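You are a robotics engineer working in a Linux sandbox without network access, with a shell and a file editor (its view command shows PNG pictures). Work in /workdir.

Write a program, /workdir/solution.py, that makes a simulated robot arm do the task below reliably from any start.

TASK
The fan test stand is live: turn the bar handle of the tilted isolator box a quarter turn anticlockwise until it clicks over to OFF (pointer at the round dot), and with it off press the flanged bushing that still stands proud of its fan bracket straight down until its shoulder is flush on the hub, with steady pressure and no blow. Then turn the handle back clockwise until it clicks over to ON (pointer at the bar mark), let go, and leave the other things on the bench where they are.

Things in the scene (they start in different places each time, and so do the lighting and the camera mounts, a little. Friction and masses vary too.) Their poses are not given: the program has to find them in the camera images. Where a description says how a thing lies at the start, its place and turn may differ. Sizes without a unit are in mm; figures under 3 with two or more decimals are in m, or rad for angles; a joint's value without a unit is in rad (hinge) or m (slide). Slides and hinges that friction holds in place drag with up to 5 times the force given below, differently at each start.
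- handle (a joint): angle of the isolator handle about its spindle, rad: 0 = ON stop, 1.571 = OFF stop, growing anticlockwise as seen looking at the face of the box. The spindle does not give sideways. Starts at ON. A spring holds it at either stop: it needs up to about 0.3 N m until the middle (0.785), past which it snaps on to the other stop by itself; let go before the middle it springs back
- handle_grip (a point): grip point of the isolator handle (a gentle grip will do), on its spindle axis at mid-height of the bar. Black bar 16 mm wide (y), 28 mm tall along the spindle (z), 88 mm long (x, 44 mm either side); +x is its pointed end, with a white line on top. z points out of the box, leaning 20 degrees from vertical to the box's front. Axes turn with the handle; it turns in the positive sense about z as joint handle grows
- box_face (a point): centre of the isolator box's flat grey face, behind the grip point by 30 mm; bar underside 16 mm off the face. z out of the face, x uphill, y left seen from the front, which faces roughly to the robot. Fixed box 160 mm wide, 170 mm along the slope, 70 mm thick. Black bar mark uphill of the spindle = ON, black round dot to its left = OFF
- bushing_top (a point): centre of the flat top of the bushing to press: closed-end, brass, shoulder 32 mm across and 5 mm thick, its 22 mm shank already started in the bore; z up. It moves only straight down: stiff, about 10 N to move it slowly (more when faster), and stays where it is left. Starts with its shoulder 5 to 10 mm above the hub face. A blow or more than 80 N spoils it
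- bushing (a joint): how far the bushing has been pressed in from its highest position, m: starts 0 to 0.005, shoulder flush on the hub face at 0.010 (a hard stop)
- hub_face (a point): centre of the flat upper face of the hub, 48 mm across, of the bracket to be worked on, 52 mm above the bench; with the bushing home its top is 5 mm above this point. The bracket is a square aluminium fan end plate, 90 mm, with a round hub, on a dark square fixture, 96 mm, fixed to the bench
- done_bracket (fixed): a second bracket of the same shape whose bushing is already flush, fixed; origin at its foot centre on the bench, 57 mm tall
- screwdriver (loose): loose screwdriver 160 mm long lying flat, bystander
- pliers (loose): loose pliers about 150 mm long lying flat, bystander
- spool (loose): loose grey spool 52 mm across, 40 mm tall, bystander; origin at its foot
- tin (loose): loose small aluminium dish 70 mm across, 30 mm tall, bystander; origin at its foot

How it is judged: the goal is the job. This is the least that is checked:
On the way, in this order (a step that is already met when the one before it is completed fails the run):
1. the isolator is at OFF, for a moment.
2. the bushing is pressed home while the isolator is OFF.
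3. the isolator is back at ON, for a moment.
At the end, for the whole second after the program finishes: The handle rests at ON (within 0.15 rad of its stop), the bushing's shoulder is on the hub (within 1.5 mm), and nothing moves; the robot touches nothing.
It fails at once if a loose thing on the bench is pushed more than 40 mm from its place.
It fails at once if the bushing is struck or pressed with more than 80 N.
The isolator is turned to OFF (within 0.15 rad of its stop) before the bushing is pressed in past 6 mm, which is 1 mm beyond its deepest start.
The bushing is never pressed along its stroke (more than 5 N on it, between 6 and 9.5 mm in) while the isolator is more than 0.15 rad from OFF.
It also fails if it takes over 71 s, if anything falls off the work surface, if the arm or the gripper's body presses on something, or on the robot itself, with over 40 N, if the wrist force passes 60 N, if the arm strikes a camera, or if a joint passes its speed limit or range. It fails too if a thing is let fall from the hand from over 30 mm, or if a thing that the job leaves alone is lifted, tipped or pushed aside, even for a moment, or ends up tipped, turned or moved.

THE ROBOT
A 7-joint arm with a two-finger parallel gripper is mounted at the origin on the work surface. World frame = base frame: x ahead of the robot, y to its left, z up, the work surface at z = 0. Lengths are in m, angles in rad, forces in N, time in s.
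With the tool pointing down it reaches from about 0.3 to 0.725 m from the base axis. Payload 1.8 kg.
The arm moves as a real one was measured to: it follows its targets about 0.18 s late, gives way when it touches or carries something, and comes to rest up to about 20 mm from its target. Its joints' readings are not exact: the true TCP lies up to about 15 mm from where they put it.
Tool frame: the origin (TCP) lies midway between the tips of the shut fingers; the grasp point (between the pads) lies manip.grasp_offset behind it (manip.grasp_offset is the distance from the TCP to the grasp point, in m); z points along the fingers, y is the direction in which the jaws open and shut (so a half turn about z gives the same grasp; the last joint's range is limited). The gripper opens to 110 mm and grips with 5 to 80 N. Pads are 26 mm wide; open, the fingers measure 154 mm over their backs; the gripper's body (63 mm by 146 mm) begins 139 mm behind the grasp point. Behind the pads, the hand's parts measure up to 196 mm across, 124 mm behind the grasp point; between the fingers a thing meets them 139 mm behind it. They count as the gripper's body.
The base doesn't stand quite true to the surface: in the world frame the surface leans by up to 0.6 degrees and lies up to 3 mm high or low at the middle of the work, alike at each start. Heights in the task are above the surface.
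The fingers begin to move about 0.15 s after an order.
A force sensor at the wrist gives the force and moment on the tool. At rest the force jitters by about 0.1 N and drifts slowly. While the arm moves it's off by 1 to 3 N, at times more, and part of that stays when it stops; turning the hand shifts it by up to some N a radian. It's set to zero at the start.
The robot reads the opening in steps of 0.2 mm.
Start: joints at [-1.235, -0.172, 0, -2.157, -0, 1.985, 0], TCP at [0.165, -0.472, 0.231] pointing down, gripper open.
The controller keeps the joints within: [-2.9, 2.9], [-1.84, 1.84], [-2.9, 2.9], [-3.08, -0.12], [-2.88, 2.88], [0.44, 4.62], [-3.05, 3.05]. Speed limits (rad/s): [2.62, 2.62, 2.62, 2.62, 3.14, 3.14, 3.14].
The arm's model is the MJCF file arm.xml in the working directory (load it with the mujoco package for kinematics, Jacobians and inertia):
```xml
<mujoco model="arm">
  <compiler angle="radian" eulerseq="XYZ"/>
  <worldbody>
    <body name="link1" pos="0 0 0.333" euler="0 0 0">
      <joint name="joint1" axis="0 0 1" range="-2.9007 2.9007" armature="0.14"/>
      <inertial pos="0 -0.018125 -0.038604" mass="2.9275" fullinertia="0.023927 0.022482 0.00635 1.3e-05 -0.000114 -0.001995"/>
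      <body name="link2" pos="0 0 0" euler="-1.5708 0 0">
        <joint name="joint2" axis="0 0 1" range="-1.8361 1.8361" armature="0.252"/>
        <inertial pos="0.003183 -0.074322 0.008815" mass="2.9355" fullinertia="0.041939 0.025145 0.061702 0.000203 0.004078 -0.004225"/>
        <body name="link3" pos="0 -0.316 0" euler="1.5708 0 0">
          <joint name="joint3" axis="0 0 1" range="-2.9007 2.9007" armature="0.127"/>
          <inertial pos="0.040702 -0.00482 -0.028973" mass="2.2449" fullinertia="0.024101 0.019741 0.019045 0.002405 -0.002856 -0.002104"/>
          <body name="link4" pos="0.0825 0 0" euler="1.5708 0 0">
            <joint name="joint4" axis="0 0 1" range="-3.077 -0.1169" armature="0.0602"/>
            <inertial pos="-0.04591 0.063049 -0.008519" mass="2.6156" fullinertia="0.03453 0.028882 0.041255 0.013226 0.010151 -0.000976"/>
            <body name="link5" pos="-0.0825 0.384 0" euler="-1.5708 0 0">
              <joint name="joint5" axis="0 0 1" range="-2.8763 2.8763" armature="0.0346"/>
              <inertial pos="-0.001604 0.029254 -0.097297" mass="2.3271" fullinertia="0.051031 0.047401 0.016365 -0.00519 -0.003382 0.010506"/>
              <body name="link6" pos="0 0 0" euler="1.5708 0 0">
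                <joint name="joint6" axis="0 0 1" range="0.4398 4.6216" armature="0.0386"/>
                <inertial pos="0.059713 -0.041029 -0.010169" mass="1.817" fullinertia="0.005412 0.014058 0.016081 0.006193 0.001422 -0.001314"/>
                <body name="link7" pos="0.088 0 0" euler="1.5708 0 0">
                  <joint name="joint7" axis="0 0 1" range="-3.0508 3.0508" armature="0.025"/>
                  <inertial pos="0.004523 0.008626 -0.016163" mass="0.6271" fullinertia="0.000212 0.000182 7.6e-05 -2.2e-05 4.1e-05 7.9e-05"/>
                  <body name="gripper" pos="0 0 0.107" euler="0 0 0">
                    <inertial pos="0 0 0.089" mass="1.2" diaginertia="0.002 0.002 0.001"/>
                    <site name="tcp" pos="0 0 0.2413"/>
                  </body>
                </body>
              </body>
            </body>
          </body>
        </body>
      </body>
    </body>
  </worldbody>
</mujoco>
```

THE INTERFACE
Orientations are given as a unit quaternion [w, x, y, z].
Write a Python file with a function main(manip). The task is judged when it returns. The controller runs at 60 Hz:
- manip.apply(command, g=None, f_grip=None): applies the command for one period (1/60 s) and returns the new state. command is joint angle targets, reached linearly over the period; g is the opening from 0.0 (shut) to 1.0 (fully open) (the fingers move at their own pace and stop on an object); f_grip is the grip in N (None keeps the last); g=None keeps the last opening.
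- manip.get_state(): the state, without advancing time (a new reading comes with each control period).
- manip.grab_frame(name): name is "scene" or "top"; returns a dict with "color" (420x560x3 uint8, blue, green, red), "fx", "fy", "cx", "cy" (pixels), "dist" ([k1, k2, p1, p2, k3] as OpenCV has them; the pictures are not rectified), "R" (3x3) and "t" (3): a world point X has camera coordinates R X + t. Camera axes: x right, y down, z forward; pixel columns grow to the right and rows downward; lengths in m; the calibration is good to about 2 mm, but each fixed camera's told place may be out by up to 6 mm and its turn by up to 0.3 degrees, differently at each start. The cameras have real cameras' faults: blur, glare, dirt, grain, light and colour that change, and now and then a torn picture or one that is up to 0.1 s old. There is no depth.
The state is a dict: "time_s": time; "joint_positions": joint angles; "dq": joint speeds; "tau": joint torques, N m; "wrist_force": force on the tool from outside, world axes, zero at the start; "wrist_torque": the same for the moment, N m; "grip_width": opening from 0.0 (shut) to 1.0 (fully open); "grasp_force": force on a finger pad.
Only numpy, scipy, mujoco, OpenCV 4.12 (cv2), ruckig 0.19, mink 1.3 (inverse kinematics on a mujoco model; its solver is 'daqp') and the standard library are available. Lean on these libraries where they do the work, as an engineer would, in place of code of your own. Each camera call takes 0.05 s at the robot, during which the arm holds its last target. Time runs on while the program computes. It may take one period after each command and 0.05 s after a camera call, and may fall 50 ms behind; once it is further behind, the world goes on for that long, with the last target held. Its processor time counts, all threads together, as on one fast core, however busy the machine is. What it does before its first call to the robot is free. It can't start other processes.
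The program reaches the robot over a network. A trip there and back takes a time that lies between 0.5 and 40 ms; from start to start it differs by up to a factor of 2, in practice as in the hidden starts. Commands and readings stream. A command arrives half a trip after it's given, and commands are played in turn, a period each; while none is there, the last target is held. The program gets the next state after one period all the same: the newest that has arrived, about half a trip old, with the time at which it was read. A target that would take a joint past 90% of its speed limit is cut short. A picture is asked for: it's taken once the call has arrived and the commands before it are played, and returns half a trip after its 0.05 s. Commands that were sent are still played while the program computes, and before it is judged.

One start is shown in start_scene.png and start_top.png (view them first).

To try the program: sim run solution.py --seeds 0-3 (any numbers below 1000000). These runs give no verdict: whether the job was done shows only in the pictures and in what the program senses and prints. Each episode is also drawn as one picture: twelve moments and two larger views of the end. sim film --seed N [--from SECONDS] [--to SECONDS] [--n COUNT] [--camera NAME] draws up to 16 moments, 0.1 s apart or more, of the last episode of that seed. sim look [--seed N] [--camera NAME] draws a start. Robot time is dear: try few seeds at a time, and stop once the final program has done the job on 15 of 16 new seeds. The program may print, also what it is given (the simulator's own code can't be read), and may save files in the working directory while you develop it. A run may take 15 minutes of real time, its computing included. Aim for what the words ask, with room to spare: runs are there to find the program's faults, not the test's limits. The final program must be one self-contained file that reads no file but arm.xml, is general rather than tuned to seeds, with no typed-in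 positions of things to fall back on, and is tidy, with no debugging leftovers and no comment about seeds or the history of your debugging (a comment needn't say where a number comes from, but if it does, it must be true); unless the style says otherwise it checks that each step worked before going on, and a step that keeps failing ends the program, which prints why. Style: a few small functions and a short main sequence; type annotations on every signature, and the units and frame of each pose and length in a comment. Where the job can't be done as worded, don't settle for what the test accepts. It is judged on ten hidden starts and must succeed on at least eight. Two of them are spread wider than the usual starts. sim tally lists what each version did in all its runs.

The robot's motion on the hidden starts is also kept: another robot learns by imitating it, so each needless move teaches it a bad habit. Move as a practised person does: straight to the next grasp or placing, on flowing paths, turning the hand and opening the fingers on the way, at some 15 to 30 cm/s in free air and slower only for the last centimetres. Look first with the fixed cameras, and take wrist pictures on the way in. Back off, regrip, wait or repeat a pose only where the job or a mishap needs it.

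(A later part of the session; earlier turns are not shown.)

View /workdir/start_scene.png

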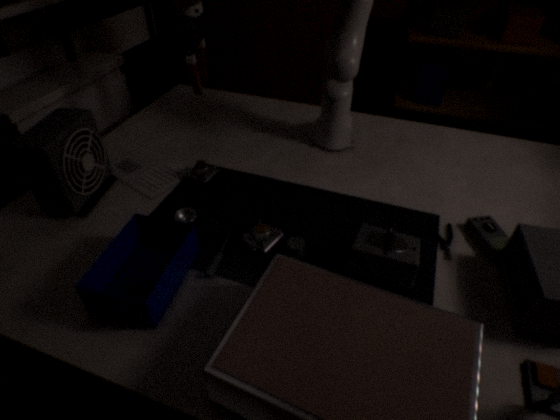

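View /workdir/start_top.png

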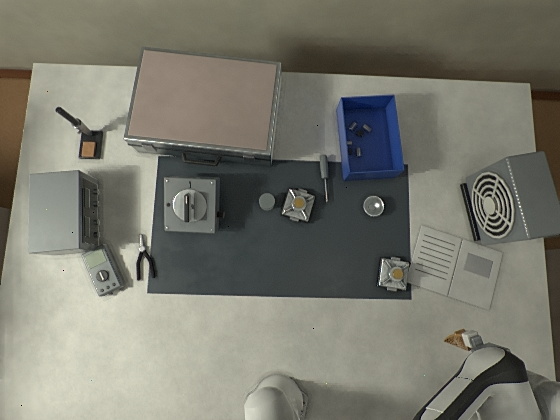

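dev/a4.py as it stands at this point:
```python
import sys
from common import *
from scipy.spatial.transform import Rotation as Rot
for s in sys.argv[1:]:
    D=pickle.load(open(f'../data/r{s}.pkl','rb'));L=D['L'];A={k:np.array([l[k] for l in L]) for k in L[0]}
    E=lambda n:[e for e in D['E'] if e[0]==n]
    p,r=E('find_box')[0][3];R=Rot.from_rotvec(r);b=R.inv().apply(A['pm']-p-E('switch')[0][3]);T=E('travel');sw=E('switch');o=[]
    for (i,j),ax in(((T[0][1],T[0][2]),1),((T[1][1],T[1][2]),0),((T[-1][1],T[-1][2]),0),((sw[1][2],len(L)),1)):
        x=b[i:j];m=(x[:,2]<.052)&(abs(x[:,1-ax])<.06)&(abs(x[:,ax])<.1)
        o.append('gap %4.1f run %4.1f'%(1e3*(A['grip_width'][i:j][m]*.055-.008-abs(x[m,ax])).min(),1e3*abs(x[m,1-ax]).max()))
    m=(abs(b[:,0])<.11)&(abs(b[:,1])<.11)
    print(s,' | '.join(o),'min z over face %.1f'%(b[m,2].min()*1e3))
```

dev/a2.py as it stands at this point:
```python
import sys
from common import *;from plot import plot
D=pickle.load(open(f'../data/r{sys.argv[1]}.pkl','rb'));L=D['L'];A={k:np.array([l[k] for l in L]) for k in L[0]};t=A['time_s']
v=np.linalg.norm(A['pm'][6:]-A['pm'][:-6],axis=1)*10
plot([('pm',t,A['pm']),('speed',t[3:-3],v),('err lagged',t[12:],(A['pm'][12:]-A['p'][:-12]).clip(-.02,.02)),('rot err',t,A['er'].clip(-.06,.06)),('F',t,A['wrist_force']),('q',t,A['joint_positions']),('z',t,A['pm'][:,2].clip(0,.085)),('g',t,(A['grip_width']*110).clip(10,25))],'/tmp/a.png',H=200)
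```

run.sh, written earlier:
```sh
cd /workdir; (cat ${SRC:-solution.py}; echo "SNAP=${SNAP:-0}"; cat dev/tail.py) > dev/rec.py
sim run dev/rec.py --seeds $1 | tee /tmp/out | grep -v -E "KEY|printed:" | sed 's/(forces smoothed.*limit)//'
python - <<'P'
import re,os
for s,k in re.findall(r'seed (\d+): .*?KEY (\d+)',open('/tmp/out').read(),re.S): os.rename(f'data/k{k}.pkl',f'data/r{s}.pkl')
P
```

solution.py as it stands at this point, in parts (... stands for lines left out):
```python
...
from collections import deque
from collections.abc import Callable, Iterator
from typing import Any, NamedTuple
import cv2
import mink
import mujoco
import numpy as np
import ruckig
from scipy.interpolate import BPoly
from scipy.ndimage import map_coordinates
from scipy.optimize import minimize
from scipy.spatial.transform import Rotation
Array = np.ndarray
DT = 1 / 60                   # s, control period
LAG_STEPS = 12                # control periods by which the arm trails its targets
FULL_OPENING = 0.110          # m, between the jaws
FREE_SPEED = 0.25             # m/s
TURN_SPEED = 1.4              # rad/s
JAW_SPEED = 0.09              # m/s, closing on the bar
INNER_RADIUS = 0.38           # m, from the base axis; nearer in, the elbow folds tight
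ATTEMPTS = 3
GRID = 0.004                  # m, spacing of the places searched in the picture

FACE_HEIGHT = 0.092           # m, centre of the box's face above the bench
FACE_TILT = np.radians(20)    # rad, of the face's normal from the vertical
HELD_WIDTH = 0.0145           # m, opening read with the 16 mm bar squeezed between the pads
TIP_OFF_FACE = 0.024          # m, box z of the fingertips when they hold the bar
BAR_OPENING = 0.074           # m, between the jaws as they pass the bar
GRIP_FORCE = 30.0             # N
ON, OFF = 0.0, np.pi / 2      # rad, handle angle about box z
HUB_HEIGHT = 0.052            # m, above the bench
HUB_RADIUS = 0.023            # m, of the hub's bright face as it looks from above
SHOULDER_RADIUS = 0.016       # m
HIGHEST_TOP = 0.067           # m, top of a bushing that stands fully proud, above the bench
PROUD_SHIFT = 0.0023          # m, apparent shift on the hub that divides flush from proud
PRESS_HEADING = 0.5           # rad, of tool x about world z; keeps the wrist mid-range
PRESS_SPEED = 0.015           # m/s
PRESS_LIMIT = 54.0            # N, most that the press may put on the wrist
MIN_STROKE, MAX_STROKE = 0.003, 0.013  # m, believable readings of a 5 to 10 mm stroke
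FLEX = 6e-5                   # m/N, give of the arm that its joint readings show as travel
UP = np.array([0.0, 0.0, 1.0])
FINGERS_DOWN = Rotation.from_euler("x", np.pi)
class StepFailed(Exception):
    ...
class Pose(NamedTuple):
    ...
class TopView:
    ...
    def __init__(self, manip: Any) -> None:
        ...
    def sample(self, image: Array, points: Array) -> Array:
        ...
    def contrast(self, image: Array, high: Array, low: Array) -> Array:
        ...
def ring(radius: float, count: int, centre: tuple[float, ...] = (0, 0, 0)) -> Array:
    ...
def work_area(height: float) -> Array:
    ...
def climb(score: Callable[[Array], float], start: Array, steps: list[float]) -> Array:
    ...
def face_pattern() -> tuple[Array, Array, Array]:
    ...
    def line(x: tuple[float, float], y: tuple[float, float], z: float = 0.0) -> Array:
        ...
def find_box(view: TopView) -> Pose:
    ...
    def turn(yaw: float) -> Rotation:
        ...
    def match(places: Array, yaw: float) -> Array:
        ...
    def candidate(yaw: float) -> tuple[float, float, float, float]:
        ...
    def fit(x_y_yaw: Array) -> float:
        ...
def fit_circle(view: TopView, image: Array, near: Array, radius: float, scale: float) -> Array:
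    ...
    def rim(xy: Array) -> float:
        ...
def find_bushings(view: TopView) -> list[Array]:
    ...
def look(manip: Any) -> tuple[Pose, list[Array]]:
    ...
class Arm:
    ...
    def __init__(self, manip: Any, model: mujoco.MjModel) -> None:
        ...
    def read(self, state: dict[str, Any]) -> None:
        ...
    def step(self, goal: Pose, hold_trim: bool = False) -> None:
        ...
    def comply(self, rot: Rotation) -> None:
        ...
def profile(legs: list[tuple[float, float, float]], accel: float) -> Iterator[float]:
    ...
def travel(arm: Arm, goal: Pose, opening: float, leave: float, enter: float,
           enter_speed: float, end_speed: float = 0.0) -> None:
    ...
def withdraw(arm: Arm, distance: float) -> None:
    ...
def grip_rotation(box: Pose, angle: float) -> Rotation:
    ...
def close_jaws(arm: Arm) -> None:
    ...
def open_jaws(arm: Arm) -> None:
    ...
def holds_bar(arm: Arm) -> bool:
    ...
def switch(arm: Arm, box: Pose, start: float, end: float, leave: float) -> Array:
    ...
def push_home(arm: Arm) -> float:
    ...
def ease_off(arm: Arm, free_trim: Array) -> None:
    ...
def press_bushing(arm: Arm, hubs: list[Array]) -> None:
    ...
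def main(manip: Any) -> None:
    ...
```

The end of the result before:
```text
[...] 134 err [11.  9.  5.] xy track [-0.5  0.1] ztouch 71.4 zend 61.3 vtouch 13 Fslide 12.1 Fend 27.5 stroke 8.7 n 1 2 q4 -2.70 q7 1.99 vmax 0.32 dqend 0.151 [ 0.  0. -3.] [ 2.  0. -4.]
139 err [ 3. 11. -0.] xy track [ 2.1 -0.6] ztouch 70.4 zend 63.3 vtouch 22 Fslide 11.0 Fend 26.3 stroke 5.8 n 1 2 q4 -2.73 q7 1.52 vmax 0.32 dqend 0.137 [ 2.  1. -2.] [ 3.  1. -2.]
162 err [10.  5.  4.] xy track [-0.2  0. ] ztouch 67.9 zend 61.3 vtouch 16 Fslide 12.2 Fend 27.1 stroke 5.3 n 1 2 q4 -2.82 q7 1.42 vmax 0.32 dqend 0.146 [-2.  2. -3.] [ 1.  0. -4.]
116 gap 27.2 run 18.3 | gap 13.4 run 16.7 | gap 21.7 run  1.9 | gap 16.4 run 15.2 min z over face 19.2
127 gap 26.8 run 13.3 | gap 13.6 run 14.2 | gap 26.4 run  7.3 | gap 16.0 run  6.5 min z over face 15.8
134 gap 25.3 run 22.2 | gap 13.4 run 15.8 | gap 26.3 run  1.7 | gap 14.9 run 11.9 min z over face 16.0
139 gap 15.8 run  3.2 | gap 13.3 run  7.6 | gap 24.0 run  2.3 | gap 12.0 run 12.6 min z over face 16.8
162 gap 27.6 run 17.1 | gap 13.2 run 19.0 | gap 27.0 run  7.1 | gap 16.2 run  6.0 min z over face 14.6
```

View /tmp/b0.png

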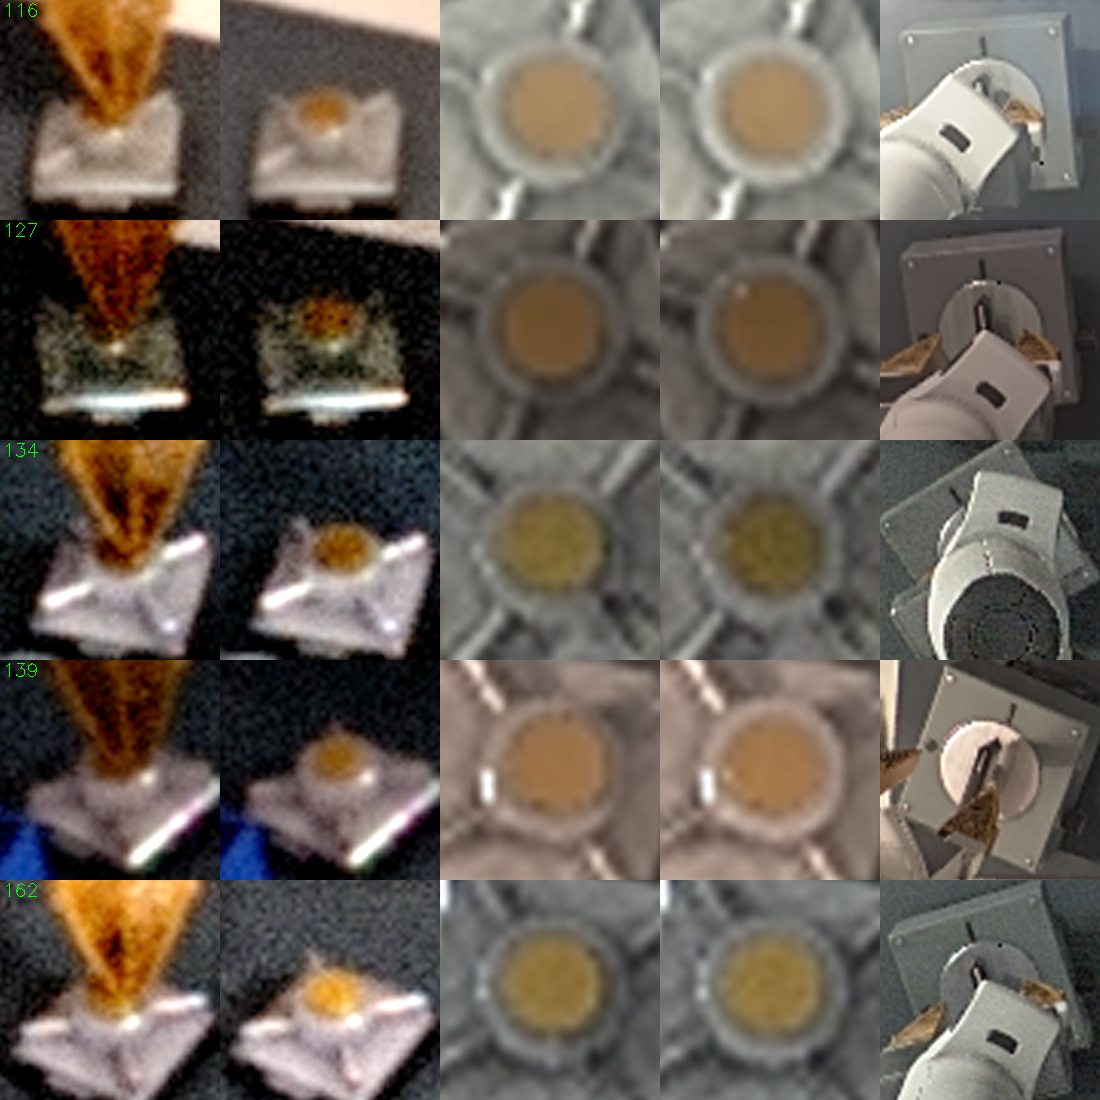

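```bash
cd /workdir; sed -i 's/^FACE_HEIGHT = 0.092/FACE_HEIGHT = 0.095/; s/^TIP_OFF_FACE = 0.024.*/TIP_OFF_FACE = 0.027          # m, box z to aim the fingertips at when they take the bar/' solution.py; OMP_NUM_THREADS=1 python dev/tl.py | head -4; cat solution.py; awk 'length>100' solution.py
```

```text
seed score brass other t
[ 0.    0.46  0.25  0.02  0.29  0.39  0.06 -0.55]
[131.5    0.74   0.61   0.05   0.36   0.51   0.21   0.03]
[179.     0.86   0.69   0.19   0.55   0.62   0.35   0.71]
"""Switch the isolator OFF, press the proud bushing home, switch the isolator back ON.

Units are m, rad, N and s. Poses are in the world (robot base) frame unless noted.
Box frame: origin at the centre of the face, x uphill, y to the left, z out of the face.
Tool frame: origin at the fingertips (TCP), z along the fingers, y along the jaws' travel.
"""
from collections import deque
from collections.abc import Callable, Iterator
from typing import Any, NamedTuple

import cv2
import mink
import mujoco
import numpy as np
import ruckig
from scipy.interpolate import BPoly
from scipy.ndimage import map_coordinates
from scipy.optimize import minimize
from scipy.spatial.transform import Rotation

Array = np.ndarray

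DT = 1 / 60                   # s, control period
LAG_STEPS = 12                # control periods by which the arm trails its targets
FULL_OPENING = 0.110          # m, between the jaws
FREE_SPEED = 0.25             # m/s
TURN_SPEED = 1.4              # rad/s
JAW_SPEED = 0.09              # m/s, closing on the bar
INNER_RADIUS = 0.38           # m, from the base axis; nearer in, the elbow folds tight
ATTEMPTS = 3
GRID = 0.004                  # m, spacing of the places searched in the picture

FACE_HEIGHT = 0.095           # m, centre of the box's face above the bench
FACE_TILT = np.radians(20)    # rad, of the face's normal from the vertical
HELD_WIDTH = 0.0145           # m, opening read with the 16 mm bar squeezed between the pads
TIP_OFF_FACE = 0.027          # m, box z to aim the fingertips at when they take the bar
BAR_OPENING = 0.074           # m, between the jaws as they pass the bar
GRIP_FORCE = 30.0             # N
ON, OFF = 0.0, np.pi / 2      # rad, handle angle about box z

HUB_HEIGHT = 0.052            # m, above the bench
HUB_RADIUS = 0.023            # m, of the hub's bright face as it looks from above
SHOULDER_RADIUS = 0.016       # m
HIGHEST_TOP = 0.067           # m, top of a bushing that stands fully proud, above the bench
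PROUD_SHIFT = 0.0023          # m, apparent shift on the hub that divides flush from proud
PRESS_HEADING = 0.5           # rad, of tool x about world z; keeps the wrist mid-range
PRESS_SPEED = 0.015           # m/s
PRESS_LIMIT = 54.0            # N, most that the press may put on the wrist
MIN_STROKE, MAX_STROKE = 0.003, 0.013  # m, believable readings of a 5 to 10 mm stroke
FLEX = 6e-5                   # m/N, give of the arm that its joint readings show as travel

UP = np.array([0.0, 0.0, 1.0])
FINGERS_DOWN = Rotation.from_euler("x", np.pi)


class StepFailed(Exception):
    """A step of the job could not be done."""


class Pose(NamedTuple):
    pos: Array      # m, world frame
    rot: Rotation   # own axes to world axes


# ---------------------------------------------------------------- seeing

class TopView:
    """A denoised, undistorted picture from the top camera, sampled at world points."""

    def __init__(self, manip: Any) -> None:
        frames = [manip.grab_frame("top") for _ in range(6)]
        f = frames[0]
        colour = np.sort([x["color"] for x in frames], axis=0)[1:-1].mean(0, dtype=np.float32)
        lens = np.array([[f["fx"], 0, f["cx"]], [0, f["fy"], f["cy"]], [0, 0, 1]])
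        doubled = np.diag([2, 2, 1]) @ lens
        size = (2 * colour.shape[1], 2 * colour.shape[0])
        maps = cv2.initUndistortRectifyMap(lens, f["dist"], None, doubled, size, cv2.CV_32FC1)
        colour = cv2.remap(colour, *maps, cv2.INTER_CUBIC).clip(0) + 10
        self.light = cv2.GaussianBlur(np.log(colour.mean(2)), (0, 0), 1.2)
        self.brass = cv2.GaussianBlur(np.log(colour[..., 2] / colour[..., 0]), (0, 0), 1.4)
        self.matrix = doubled @ np.c_[f["R"], f["t"]]
        self.eye = -f["R"].T @ f["t"]  # m, world frame

    def sample(self, image: Array, points: Array) -> Array:
        """The image's values at world points (m, shape [..., 3])."""
        u, v, w = np.moveaxis(points @ self.matrix[:, :3].T + self.matrix[:, 3], -1, 0)
        return map_coordinates(image, [v / w, u / w], order=1)

    def contrast(self, image: Array, high: Array, low: Array) -> Array:
        """The image's values at the world points `high` less those at `low` (m)."""
        return self.sample(image, high) - self.sample(image, low)


def ring(radius: float, count: int, centre: tuple[float, ...] = (0, 0, 0)) -> Array:
    """Points on a circle about z (m, in the frame of `centre`)."""
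    angle = np.linspace(0, 2 * np.pi, count, endpoint=False)
    return centre + radius * np.c_[np.cos(angle), np.sin(angle), 0 * angle]


def work_area(height: float) -> Array:
    """A level grid of world points (m, shape [x, y, 3]) over the bench in front of the robot."""
    x, y = np.mgrid[0.26:0.76:GRID, -0.56:0.56:GRID]
    return np.dstack([x, y, np.full_like(x, height)])


def climb(score: Callable[[Array], float], start: Array, steps: list[float]) -> Array:
    """The maximum of `score` near `start`."""
    options = {"initial_simplex": np.vstack([start, start + np.diag(steps)]), "xatol": 5e-5}
    return minimize(lambda x: -score(x), start, method="Nelder-Mead", options=options).x


def face_pattern() -> tuple[Array, Array, Array]:
    """Pairs of a lighter and a darker point on the box at ON (m, box frame), and their weights."""
    def line(x: tuple[float, float], y: tuple[float, float], z: float = 0.0) -> Array:
        return np.linspace((x[0], y[0], z), (x[1], y[1], z), 6)

    dot, along = (0, 0.066, 0), (-0.07, 0.07)
    parts = [(ring(0.049, 24, (0, 0, 0.003)), ring(0.055, 24, (0, 0, 0.003)), 1.0),   # dial
             (ring(0.010, 8, dot), ring(0.002, 8, dot), 1.0),                         # OFF dot
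             (line((-0.082,) * 2, along), line((-0.088,) * 2, along), 0.7)]           # front edge
    for s in (1, -1):
        mark, bar = (0.057, 0.074), (-0.035, 0.02)
        parts += [(line(mark, (s * 0.006,) * 2), line(mark, (0, 0)), 0.5),            # ON mark
                  (line(bar, (s * 0.016,) * 2, 0.036), line(bar, (s * 0.004,) * 2, 0.04), 0.4),
                  (line(along, (s * 0.077,) * 2), line(along, (s * 0.083,) * 2), 0.5)]  # side edge
        parts += [(ring(0, 4, screw), ring(0.006, 4, screw), 0.25)
                  for screw in ((0.075, s * 0.07, 0.001), (-0.075, s * 0.07, 0.001))]
    light, dark, weights = zip(*parts)
    return (np.vstack(light), np.vstack(dark),
            np.concatenate([np.full(len(p), w / len(p)) for p, w in zip(light, weights)]))


def find_box(view: TopView) -> Pose:
    """Pose of the box frame: correlate the face's pattern over the bench, then refine."""
    light, dark, weights = face_pattern()
    grid = work_area(FACE_HEIGHT)
    bench = view.sample(view.light, grid)
    detail = np.tanh((bench - cv2.GaussianBlur(bench, (0, 0), 2.5)) / 0.1)

    def turn(yaw: float) -> Rotation:
        return Rotation.from_euler("ZY", [yaw, -FACE_TILT])

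    def match(places: Array, yaw: float) -> Array:
        high, low = (places[..., None, :] + turn(yaw).apply(p) for p in (light, dark))
        return np.tanh(view.contrast(view.light, high, low) / 0.35) @ weights / weights.sum()

    def candidate(yaw: float) -> tuple[float, float, float, float]:
        """Score, x, y (m, world) and yaw (rad) of the best place for this yaw."""
        xy = turn(yaw).apply(np.vstack([light, dark]))[:, :2]
        cells = (np.arange(-30, 32) - 0.5) * GRID
        kernel = np.histogram2d(*xy.T, bins=cells, weights=np.r_[weights, -weights])[0]
        response = cv2.filter2D(detail, -1, kernel).ravel()
        places = grid.reshape(-1, 3)[np.argpartition(response, -100)[-100:]]
        scores = match(places, yaw)
        return scores.max(), *places[scores.argmax(), :2], yaw

    def fit(x_y_yaw: Array) -> float:
        return float(match(np.r_[x_y_yaw[:2], FACE_HEIGHT], x_y_yaw[2]))

    coarse = max(candidate(yaw) for yaw in np.radians(np.arange(-72, 73, 4)))
    best = climb(fit, np.array(coarse[1:]), [0.002, 0.002, 0.03])
    if fit(best) < 0.3:
        raise StepFailed("the isolator box is not to be seen")
    return Pose(np.r_[best[:2], FACE_HEIGHT], turn(best[2]))


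def fit_circle(view: TopView, image: Array, near: Array, radius: float, scale: float) -> Array:
    """Centre (m, world) of the level disc that stands out in `image`, at the height of `near`."""
    inner, outer = ring(radius - 0.0015, 48), ring(radius + 0.0015, 48)

    def rim(xy: Array) -> float:
        centre = np.r_[xy, near[2]]
        return np.tanh(view.contrast(image, centre + inner, centre + outer) / scale).mean()

    return np.r_[climb(rim, near[:2], [0.001, 0.001]), near[2]]


def find_bushings(view: TopView) -> list[Array]:
    """Hub face centres (m, world) of both brackets, the one whose bushing looks proud first.

    A bushing that stands proud appears shifted on its hub, away from the camera.
    """
    places = work_area(HUB_HEIGHT).reshape(-1, 1, 3)
    inside, around = places + ring(0.008, 8), places + ring(0.023, 8)
    scores = view.contrast(view.brass, inside, around).min(1)
    darker = view.contrast(view.light, around, inside).mean(1)
    scores -= (darker - 0.3).clip(0)  # dark things take on a brassy tint in warm glare
    found = []
    for _ in range(2):
        if scores.max() < 0.1:
            raise StepFailed("the two brass bushings are not to be seen")
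        near = places[scores.argmax(), 0]
        scores[np.linalg.norm(places[:, 0] - near, axis=1) < 0.07] = 0
        shoulder = fit_circle(view, view.brass, near, SHOULDER_RADIUS, 2.0)
        hub = fit_circle(view, view.light, shoulder, HUB_RADIUS, 0.3)
        slant = (hub - view.eye)[:2] / (view.eye[2] - hub[2])  # shift per unit of height
        evidence = (shoulder - hub)[:2] @ slant - PROUD_SHIFT * np.linalg.norm(slant)
        found.append((evidence, hub))
    return [hub for _, hub in sorted(found, key=lambda item: -item[0])]


def look(manip: Any) -> tuple[Pose, list[Array]]:
    """The box's pose and the hub centres (m, world), with fresh pictures if need be."""
    for _ in range(ATTEMPTS):
        view = TopView(manip)
        try:
            return find_box(view), find_bushings(view)
        except StepFailed as reason:
            print(reason)
    raise StepFailed("the bench could not be made out")


# ---------------------------------------------------------------- moving

class Arm:
    """Cartesian control of the TCP, with a trim that takes out the arm's sag and friction."""

    def __init__(self, manip: Any, model: mujoco.MjModel) -> None:
        self.manip = manip
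        self.command, self.reading = mink.Configuration(model), mink.Configuration(model)
        self.tcp_task = mink.FrameTask("tcp", "site", position_cost=1.0, orientation_cost=0.3)
        self.elbow_task = mink.PostureTask(model, cost=[0, 0, 0.03, 0, 0, 0, 0])
        self.elbow_task.set_target(np.zeros(7))
        self.limits = [mink.ConfigurationLimit(model, min_distance_from_limits=0.05)]
        self.forces = deque(maxlen=24)  # N, world axes: the latest wrist readings
        self.read(manip.get_state())
        self.command.update(self.reading.q)
        self.goal = self.pose  # of the TCP
        self.past_goals = deque([self.goal], maxlen=LAG_STEPS)
        self.trim_pos, self.trim_rot = np.zeros(3), np.zeros(3)  # m and rad, world axes
        self.opening = FULL_OPENING                              # m, as ordered

    def read(self, state: dict[str, Any]) -> None:
        self.reading.update(state["joint_positions"])
        tcp = self.reading.get_transform_frame_to_world("tcp", "site")
        self.pose = Pose(tcp.translation(), Rotation.from_matrix(tcp.rotation().as_matrix()))
        self.forces.append(state["wrist_force"])
        self.width = state["grip_width"] * FULL_OPENING  # m

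    def step(self, goal: Pose, hold_trim: bool = False) -> None:
        """Aim at `goal` for one period. The trim adapts only while the goal moves slowly."""
        self.goal, due = goal, self.past_goals[0]
        self.past_goals.append(goal)
        speed = np.linalg.norm(goal.pos - due.pos) / (LAG_STEPS * DT)       # m/s
        spin = (goal.rot * due.rot.inv()).magnitude() / (LAG_STEPS * DT)    # rad/s
        if speed < 0.1 and spin < 0.3:
            self.trim_rot += 2.0 * DT * (due.rot * self.pose.rot.inv()).as_rotvec().clip(-0.03, 0.03)
            if not hold_trim:
                self.trim_pos += 2.0 * DT * (due.pos - self.pose.pos).clip(-0.008, 0.008)
        rot = mink.SO3.from_matrix((Rotation.from_rotvec(self.trim_rot) * goal.rot).as_matrix())
        self.tcp_task.set_target(mink.SE3.from_rotation_and_translation(rot, goal.pos + self.trim_pos))
        speeds = mink.solve_ik(self.command, [self.tcp_task, self.elbow_task], DT, "daqp", 1e-6,
                               limits=self.limits)
        self.command.integrate_inplace(speeds, DT)
        self.read(self.manip.apply(self.command.q, self.opening / FULL_OPENING, GRIP_FORCE))

    def comply(self, rot: Rotation) -> None:
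        """Aim at the orientation `rot` for one period, and let the thing held place the TCP."""
        self.step(Pose(self.goal.pos + 4.0 * DT * (self.pose.pos - self.goal.pos), rot), hold_trim=True)


def profile(legs: list[tuple[float, float, float]], accel: float) -> Iterator[float]:
    """Jerk-limited progress from rest, per period. Legs are (end, top speed, speed at the end)."""
    planner, plan, out = ruckig.Ruckig(1, DT), ruckig.InputParameter(1), ruckig.OutputParameter(1)
    plan.current_position, plan.max_acceleration, plan.max_jerk = [0.0], [accel], [6 * accel]
    for end, top_speed, end_speed in legs:
        plan.target_position, plan.max_velocity, plan.target_velocity = [end], [top_speed], [end_speed]
        result = ruckig.Result.Working
        while result == ruckig.Result.Working:
            result = planner.update(plan, out)
            out.pass_to_input(plan)
            yield out.new_position[0]


def travel(arm: Arm, goal: Pose, opening: float, leave: float, enter: float,
           enter_speed: float, end_speed: float = 0.0) -> None:
    """Move to `goal` in one sweep, turning the hand and setting the jaws (m) on the way.

    The first `leave` and the last `enter` metres run straight along the fingers, the
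    last at `enter_speed`, slowing to `end_speed` (m/s).
    """
    start = arm.goal
    out, back = start.rot.apply(-UP), goal.rot.apply(-UP)
    first, last = start.pos + leave * out, goal.pos + enter * back
    bow = min(0.07, 0.4 * np.linalg.norm(last - first))  # m
    corners = np.array([first, first + bow * out * (leave > 0), last + bow * back, last])
    middle = np.average(corners, axis=0, weights=[1, 3, 3, 1]) * [1, 1, 0]
    corners[1:3] += 4 / 3 * middle * max(0.0, INNER_RADIUS / np.linalg.norm(middle) - 1)
    points = np.vstack([start.pos, BPoly(corners[:, None], [0, 1])(np.linspace(0, 1, 200)), goal.pos])
    arc = np.r_[0, np.linalg.norm(np.diff(points, axis=0), axis=1).cumsum()]
    turn = (goal.rot * start.rot.inv()).as_rotvec()
    turn_time = 1.5 * np.linalg.norm(turn) / TURN_SPEED  # s; the eased turn peaks at 1.5 x its mean
    speed = np.clip((arc[-2] - arc[1]) / max(turn_time, DT), 0.1, FREE_SPEED)
    for s in profile([(arc[-2], speed, enter_speed), (arc[-1], enter_speed, end_speed)], 0.6):
        share = np.interp(s, [arc[1], arc[-2]], [0, 1])
        if share > 0.25:
            arm.opening = opening
        arm.step(Pose(np.array([np.interp(s, arc, axis) for axis in points.T]),
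                      Rotation.from_rotvec(share ** 2 * (3 - 2 * share) * turn) * start.rot))


def withdraw(arm: Arm, distance: float) -> None:
    """Back off along the fingers by `distance` (m) and come to rest."""
    start = arm.goal
    for s in profile([(distance, FREE_SPEED, 0.0)], 0.6):
        arm.step(Pose(start.pos - s * start.rot.apply(UP), start.rot), hold_trim=True)
    for _ in range(90):
        if np.abs(arm.manip.apply(arm.command.q)["dq"]).max() < 0.01:
            break


# ---------------------------------------------------------------- the job

def grip_rotation(box: Pose, angle: float) -> Rotation:
    """Tool orientation (world) that holds the bar at the handle angle `angle` (rad)."""
    return box.rot * Rotation.from_euler("z", angle) * FINGERS_DOWN


def close_jaws(arm: Arm) -> None:
    """Close gently on the bar, letting it centre the hand."""
    while arm.opening > 0:
        arm.opening = max(0.0, arm.opening - JAW_SPEED * DT)
        arm.comply(arm.goal.rot)
    for _ in range(LAG_STEPS):
        arm.comply(arm.goal.rot)


def open_jaws(arm: Arm) -> None:
    """Let go of the bar."""
    arm.opening = BAR_OPENING
    for _ in range(90):
        arm.step(arm.goal, hold_trim=True)
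        if arm.width > BAR_OPENING / 2:
            return
    raise StepFailed("the fingers do not open")


def holds_bar(arm: Arm) -> bool:
    """Whether the bar lies flat between the pads; askew, it would wedge them apart."""
    return abs(arm.width - HELD_WIDTH) < 0.0025


def switch(arm: Arm, box: Pose, start: float, end: float, leave: float) -> Array:
    """Turn the handle from `start` to `end` (rad) and let go.

    The hand first backs off by `leave` (m) from where it is.
    Returns where the joint readings put the spindle, less where `box` has it (m, world axes).
    """
    for attempt in range(ATTEMPTS):
        tips = box.pos + box.rot.apply(UP) * (TIP_OFF_FACE - 0.008 * attempt)
        opening = FULL_OPENING if attempt else BAR_OPENING
        travel(arm, Pose(tips, grip_rotation(box, start)), opening, leave, 0.038, 0.06)
        close_jaws(arm)
        gripped, turned = arm.pose, False
        if holds_bar(arm):
            sweep = abs(end - start) - 0.01  # rad; the spring takes the handle on to its stop
            for s in [*profile([(sweep, TURN_SPEED, 0.0)], 4.0), *[sweep] * LAG_STEPS]:
                arm.comply(grip_rotation(box, start + np.sign(end - start) * s))
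            missing = (arm.pose.rot.inv() * grip_rotation(box, end)).magnitude()
            turned = holds_bar(arm) and missing < 0.1
        # Each grip centres the hand across the bar, so the two together fix the spindle.
        error = sum(((held.pos - tips) @ held.rot.apply([0, 1, 0])) * held.rot.apply([0, 1, 0])
                    for held in (gripped, arm.pose))
        width = arm.width
        open_jaws(arm)
        if turned:
            return error
        print(f"handle not turned; the jaws stood at {1000 * width:.1f} mm")
        leave = 0.06
    raise StepFailed(f"the handle could not be turned to {'OFF' if end == OFF else 'ON'}")


def push_home(arm: Arm) -> float:
    """Go straight down and press steadily until a hard stop; return the stroke made (m)."""
    zero = np.median(arm.forces, axis=0)  # N
    heights, loads = [], []               # m and N, over the present contact
    for _ in range(round(14 / DT)):
        force = arm.forces[-1] - zero
        load = np.linalg.norm(force)
        if force[2] < (2.0 if heights else 4.0):
            heights, loads = [], []
            if arm.pose.pos[2] < HUB_HEIGHT - 0.02:
                break
        else:
            heights.append(arm.pose.pos[2] + FLEX * force[2])
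            loads.append(load)
            stroke = heights[0] - heights[-1]
            stalled = np.array(loads)[np.array(heights) < heights[-1] + 0.001]
            at_stop = stroke > MIN_STROKE and load > stalled[0] + 15.0
            if at_stop or np.count_nonzero(stalled > PRESS_LIMIT - 4.0) * DT > 0.8:
                return stroke
        speed = PRESS_SPEED * min(1.0, (PRESS_LIMIT - load) / 6.0)
        give = 0.003 * force * [1, 1, 0] if heights else 0.0  # m/s, keeps the push vertical
        pos = arm.goal.pos + DT * (give - speed * UP)
        arm.step(Pose(pos, arm.goal.rot), hold_trim=bool(heights))
    return 0.0


def ease_off(arm: Arm, free_trim: Array) -> None:
    """Take the load off: the goal returns to the TCP, the turn's trim to `free_trim` (rad)."""
    loaded, relief = arm.goal, arm.pose.pos - arm.goal.pos
    loaded_trim = arm.trim_rot.copy()
    for share in profile([(1.0, 3.0, 0.0)], 20.0):
        arm.trim_rot = loaded_trim + share * (free_trim - loaded_trim)
        arm.step(Pose(loaded.pos + share * relief, loaded.rot), hold_trim=True)


def press_bushing(arm: Arm, hubs: list[Array]) -> None:
    """Press with the shut fingertips; a bushing that does not yield is the finished one."""
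    rot = Rotation.from_euler("z", PRESS_HEADING) * FINGERS_DOWN
    for hub in hubs:
        above = Pose(np.r_[hub[:2], HIGHEST_TOP + 0.018], rot)
        travel(arm, above, 0.0, 0.03, 0.02, 0.05, PRESS_SPEED)
        free_trim = arm.trim_rot.copy()
        stroke = push_home(arm)
        ease_off(arm, free_trim)
        print(f"pressed at {hub[:2].round(3)}: stroke {1000 * stroke:.1f} mm")
        if MIN_STROKE < stroke < MAX_STROKE:
            return
    raise StepFailed("neither bushing went home; the isolator is left OFF")


def main(manip: Any) -> None:
    arm = Arm(manip, mujoco.MjModel.from_xml_path("arm.xml"))
    try:
        box, hubs = look(manip)
        error = switch(arm, box, ON, OFF, leave=0.0)  # m, from camera to arm coordinates
        press_bushing(arm, [hub + error for hub in hubs])
        switch(arm, Pose(box.pos + error, box.rot), OFF, ON, leave=0.03)
        print("done: bushing home, isolator ON")
    except StepFailed as reason:
        print(f"stopped: {reason}")
    withdraw(arm, 0.07)
            self.trim_rot += 2.0 * DT * (due.rot * self.pose.rot.inv()).as_rotvec().clip(-0.03, 0.03)
        self.tcp_task.set_target(mink.SE3.from_rotation_and_translation(rot, goal.pos + self.trim_pos))
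        self.step(Pose(self.goal.pos + 4.0 * DT * (self.pose.pos - self.goal.pos), rot), hold_trim=True)
        plan.target_position, plan.max_velocity, plan.target_velocity = [end], [top_speed], [end_speed]
    points = np.vstack([start.pos, BPoly(corners[:, None], [0, 1])(np.linspace(0, 1, 200)), goal.pos])
```

```bash
cd /workdir; python - <<'E'
s=open('solution.py').read()
def rep(a,b):
    global s
    assert s.count(a)==1,a
    s=s.replace(a,b)
rep('''        """Aim at `goal` for one period. The trim adapts only while the goal moves slowly."""''','''        """Aim at `goal` for one period.

        The trims adapt only while the goal moves slowly; `hold_trim` freezes that of position.
        """''')
rep('''            self.trim_rot += 2.0 * DT * (due.rot * self.pose.rot.inv()).as_rotvec().clip(-0.03, 0.03)
''','''            askew = (due.rot * self.pose.rot.inv()).as_rotvec()
            self.trim_rot += 2.0 * DT * askew.clip(-0.03, 0.03)
''')
rep('''        self.tcp_task.set_target(mink.SE3.from_rotation_and_translation(rot, goal.pos + self.trim_pos))
''','''        pos = goal.pos + self.trim_pos
        self.tcp_task.set_target(mink.SE3.from_rotation_and_translation(rot, pos))
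''')
rep('''        self.step(Pose(self.goal.pos + 4.0 * DT * (self.pose.pos - self.goal.pos), rot), hold_trim=True)
''','''        pos = self.goal.pos + 4.0 * DT * (self.pose.pos - self.goal.pos)
        self.step(Pose(pos, rot), hold_trim=True)
''')
rep('''        plan.target_position, plan.max_velocity, plan.target_velocity = [end], [top_speed], [end_speed]
''','''        plan.target_position, plan.target_velocity = [end], [end_speed]
        plan.max_velocity = [top_speed]
''')
a=s.index("def travel");b=s.index("    arc = np.r_")
s=s[:a]+'''def route(start: Pose, goal: Pose, leave: float, enter: float) -> Array:
    """TCP path (m, world): `leave` straight out along the fingers, a curve, `enter` straight in."""
    out, back = start.rot.apply(-UP), goal.rot.apply(-UP)
    first, last = start.pos + leave * out, goal.pos + enter * back
    bow = min(0.07, 0.4 * np.linalg.norm(last - first))  # m
    corners = np.array([first, first + bow * out * (leave > 0), last + bow * back, last])
    middle = np.average(corners, axis=0, weights=[1, 3, 3, 1]) * [1, 1, 0]
    corners[1:3] += 4 / 3 * middle * max(0.0, INNER_RADIUS / np.linalg.norm(middle) - 1)
    curve = BPoly(corners[:, None], [0, 1])(np.linspace(0, 1, 200))
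    return np.vstack([start.pos, curve, goal.pos])


def travel(arm: Arm, goal: Pose, opening: float, leave: float, enter: float,
           enter_speed: float, end_speed: float = 0.0) -> None:
    """Follow the route to `goal` in one sweep, turning the hand and setting the jaws on the way.

    The last `enter` metres are run at `enter_speed`, slowing to `end_speed` (m/s).
    """
    start = arm.goal
    points = route(start, goal, leave, enter)
'''+s[b:]
rep("travel(arm, Pose(tips, grip_rotation(box, start)), opening, leave, 0.038, 0.06)","travel(arm, Pose(tips, grip_rotation(box, start)), opening, leave,\n               enter=0.038, enter_speed=0.06)")
rep("travel(arm, above, 0.0, 0.03, 0.02, 0.05, PRESS_SPEED)","travel(arm, above, opening=0.0, leave=0.03, enter=0.02, enter_speed=0.05,\n               end_speed=PRESS_SPEED)")
rep("        tips = box.pos + box.rot.apply(UP) * (TIP_OFF_FACE - 0.008 * attempt)\n","        tips = box.pos + box.rot.apply(UP) * (TIP_OFF_FACE - 0.008 * attempt)  # retry deeper\n")
open('solution.py','w').write(s)
import numpy as np,importlib,solution as S
r=np.random.default_rng(0)
for i in range(6000):
    L=r.uniform(.08,1);v=r.choice([.25,r.uniform(.1,.25)]);e,es,en=[(.038,.06,0),(.02,.05,.015)][i%2]
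    p=np.array(list(S.profile([(L,v,es),(L+e,es,en)],.6)));assert np.diff(p).min()>-1e-9 and abs(p[-1]-L-e)<1e-3
print('ok')
E
sed -i 's/x\[:,2\]<.052/x[:,2]<.058/' dev/a4.py; cat >> dev/a4.py <<'E'
    m=(abs(b[:,0])<.11)&(abs(b[:,1])<.11)&(np.hypot(b[:,0],b[:,1])>.04);print('   min z over rim %.1f'%(b[m,2].min()*1e3))
E
bash dev/run.sh 133,134,154; cd dev; python a4.py 133 134 154;python a3.py 133 134 154; python a2.py 134
```

View /tmp/a.png

```text
ok
seed 133: ran (25.25 s, 0.07 s of it while the program computed)
  peaks : {'wrist_N': 27.18, 'joint_speed': 0.46}
    error [4.2 2.2 1.3]
    pressed at [ 0.562 -0.258]: stroke 7.6 mm
    error [0.2 0.1 0.1]
    done: bushing home, isolator ON
seed 134: ran (25.92 s, 0.08 s of it while the program computed)
  peaks : {'wrist_N': 28.46, 'joint_speed': 0.47}
    error [10.2  8.8  5.1]
    pressed at [0.563 0.013]: stroke 8.7 mm
    error [-0.2  0.4  0. ]
    done: bushing home, isolator ON
seed 154: ran (26.62 s, 0.11 s of it while the program computed)
  peaks : {'wrist_N': 27.94, 'joint_speed': 0.47}
    error [15.1  3.3  5. ]
    pressed at [ 0.423 -0.264]: stroke 9.1 mm
    error [0.8 0.4 0.2]
    done: bushing home, isolator ON
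seed 133 drawn, picture: /workdir/pics/film_35_133.png
seed 134 drawn, picture: /workdir/pics/film_35_134.png
seed 154 drawn, picture: /workdir/pics/film_35_154.png
3 run
133 gap 24.7 run 11.7 | gap 12.8 run 12.9 | gap 23.1 run  1.3 | gap 13.3 run 11.3 min z over face 20.9
   min z over rim 70.4
134 gap 25.1 run 22.5 | gap 13.2 run 13.8 | gap 23.8 run  1.2 | gap 15.0 run 13.0 min z over face 19.8
   min z over rim 85.9
154 gap 17.0 run 20.4 | gap 15.3 run 13.2 | gap 21.4 run  2.4 | gap 15.9 run 13.7 min z over face 23.3
   min z over rim 70.9
133 err [4. 2. 1.] xy track [0.6 0. ] ztouch 72.0 zend 63.1 vtouch 16 Fslide 11.6 Fend 26.3 stroke 7.6 n 1 2 q4 -2.72 q7 0.95 vmax 0.32 dqend 0.143 [-0. -0. -2.] [-2. -1. -4.]
134 err [10.  9.  5.] xy track [-0.4 -0. ] ztouch 71.4 zend 61.3 vtouch 10 Fslide 12.2 Fend 28.0 stroke 8.7 n 1 2 q4 -2.69 q7 1.99 vmax 0.28 dqend 0.148 [ 0.  0. -3.] [-3. -1. -5.]
154 err [15.  3.  5.] xy track [0.2 1. ] ztouch 69.8 zend 59.4 vtouch 16 Fslide 12.2 Fend 27.4 stroke 9.1 n 1 2 q4 -2.71 q7 1.22 vmax 0.31 dqend 0.139 [-0. -1. -2.] [ 1. -1. -2.]
```

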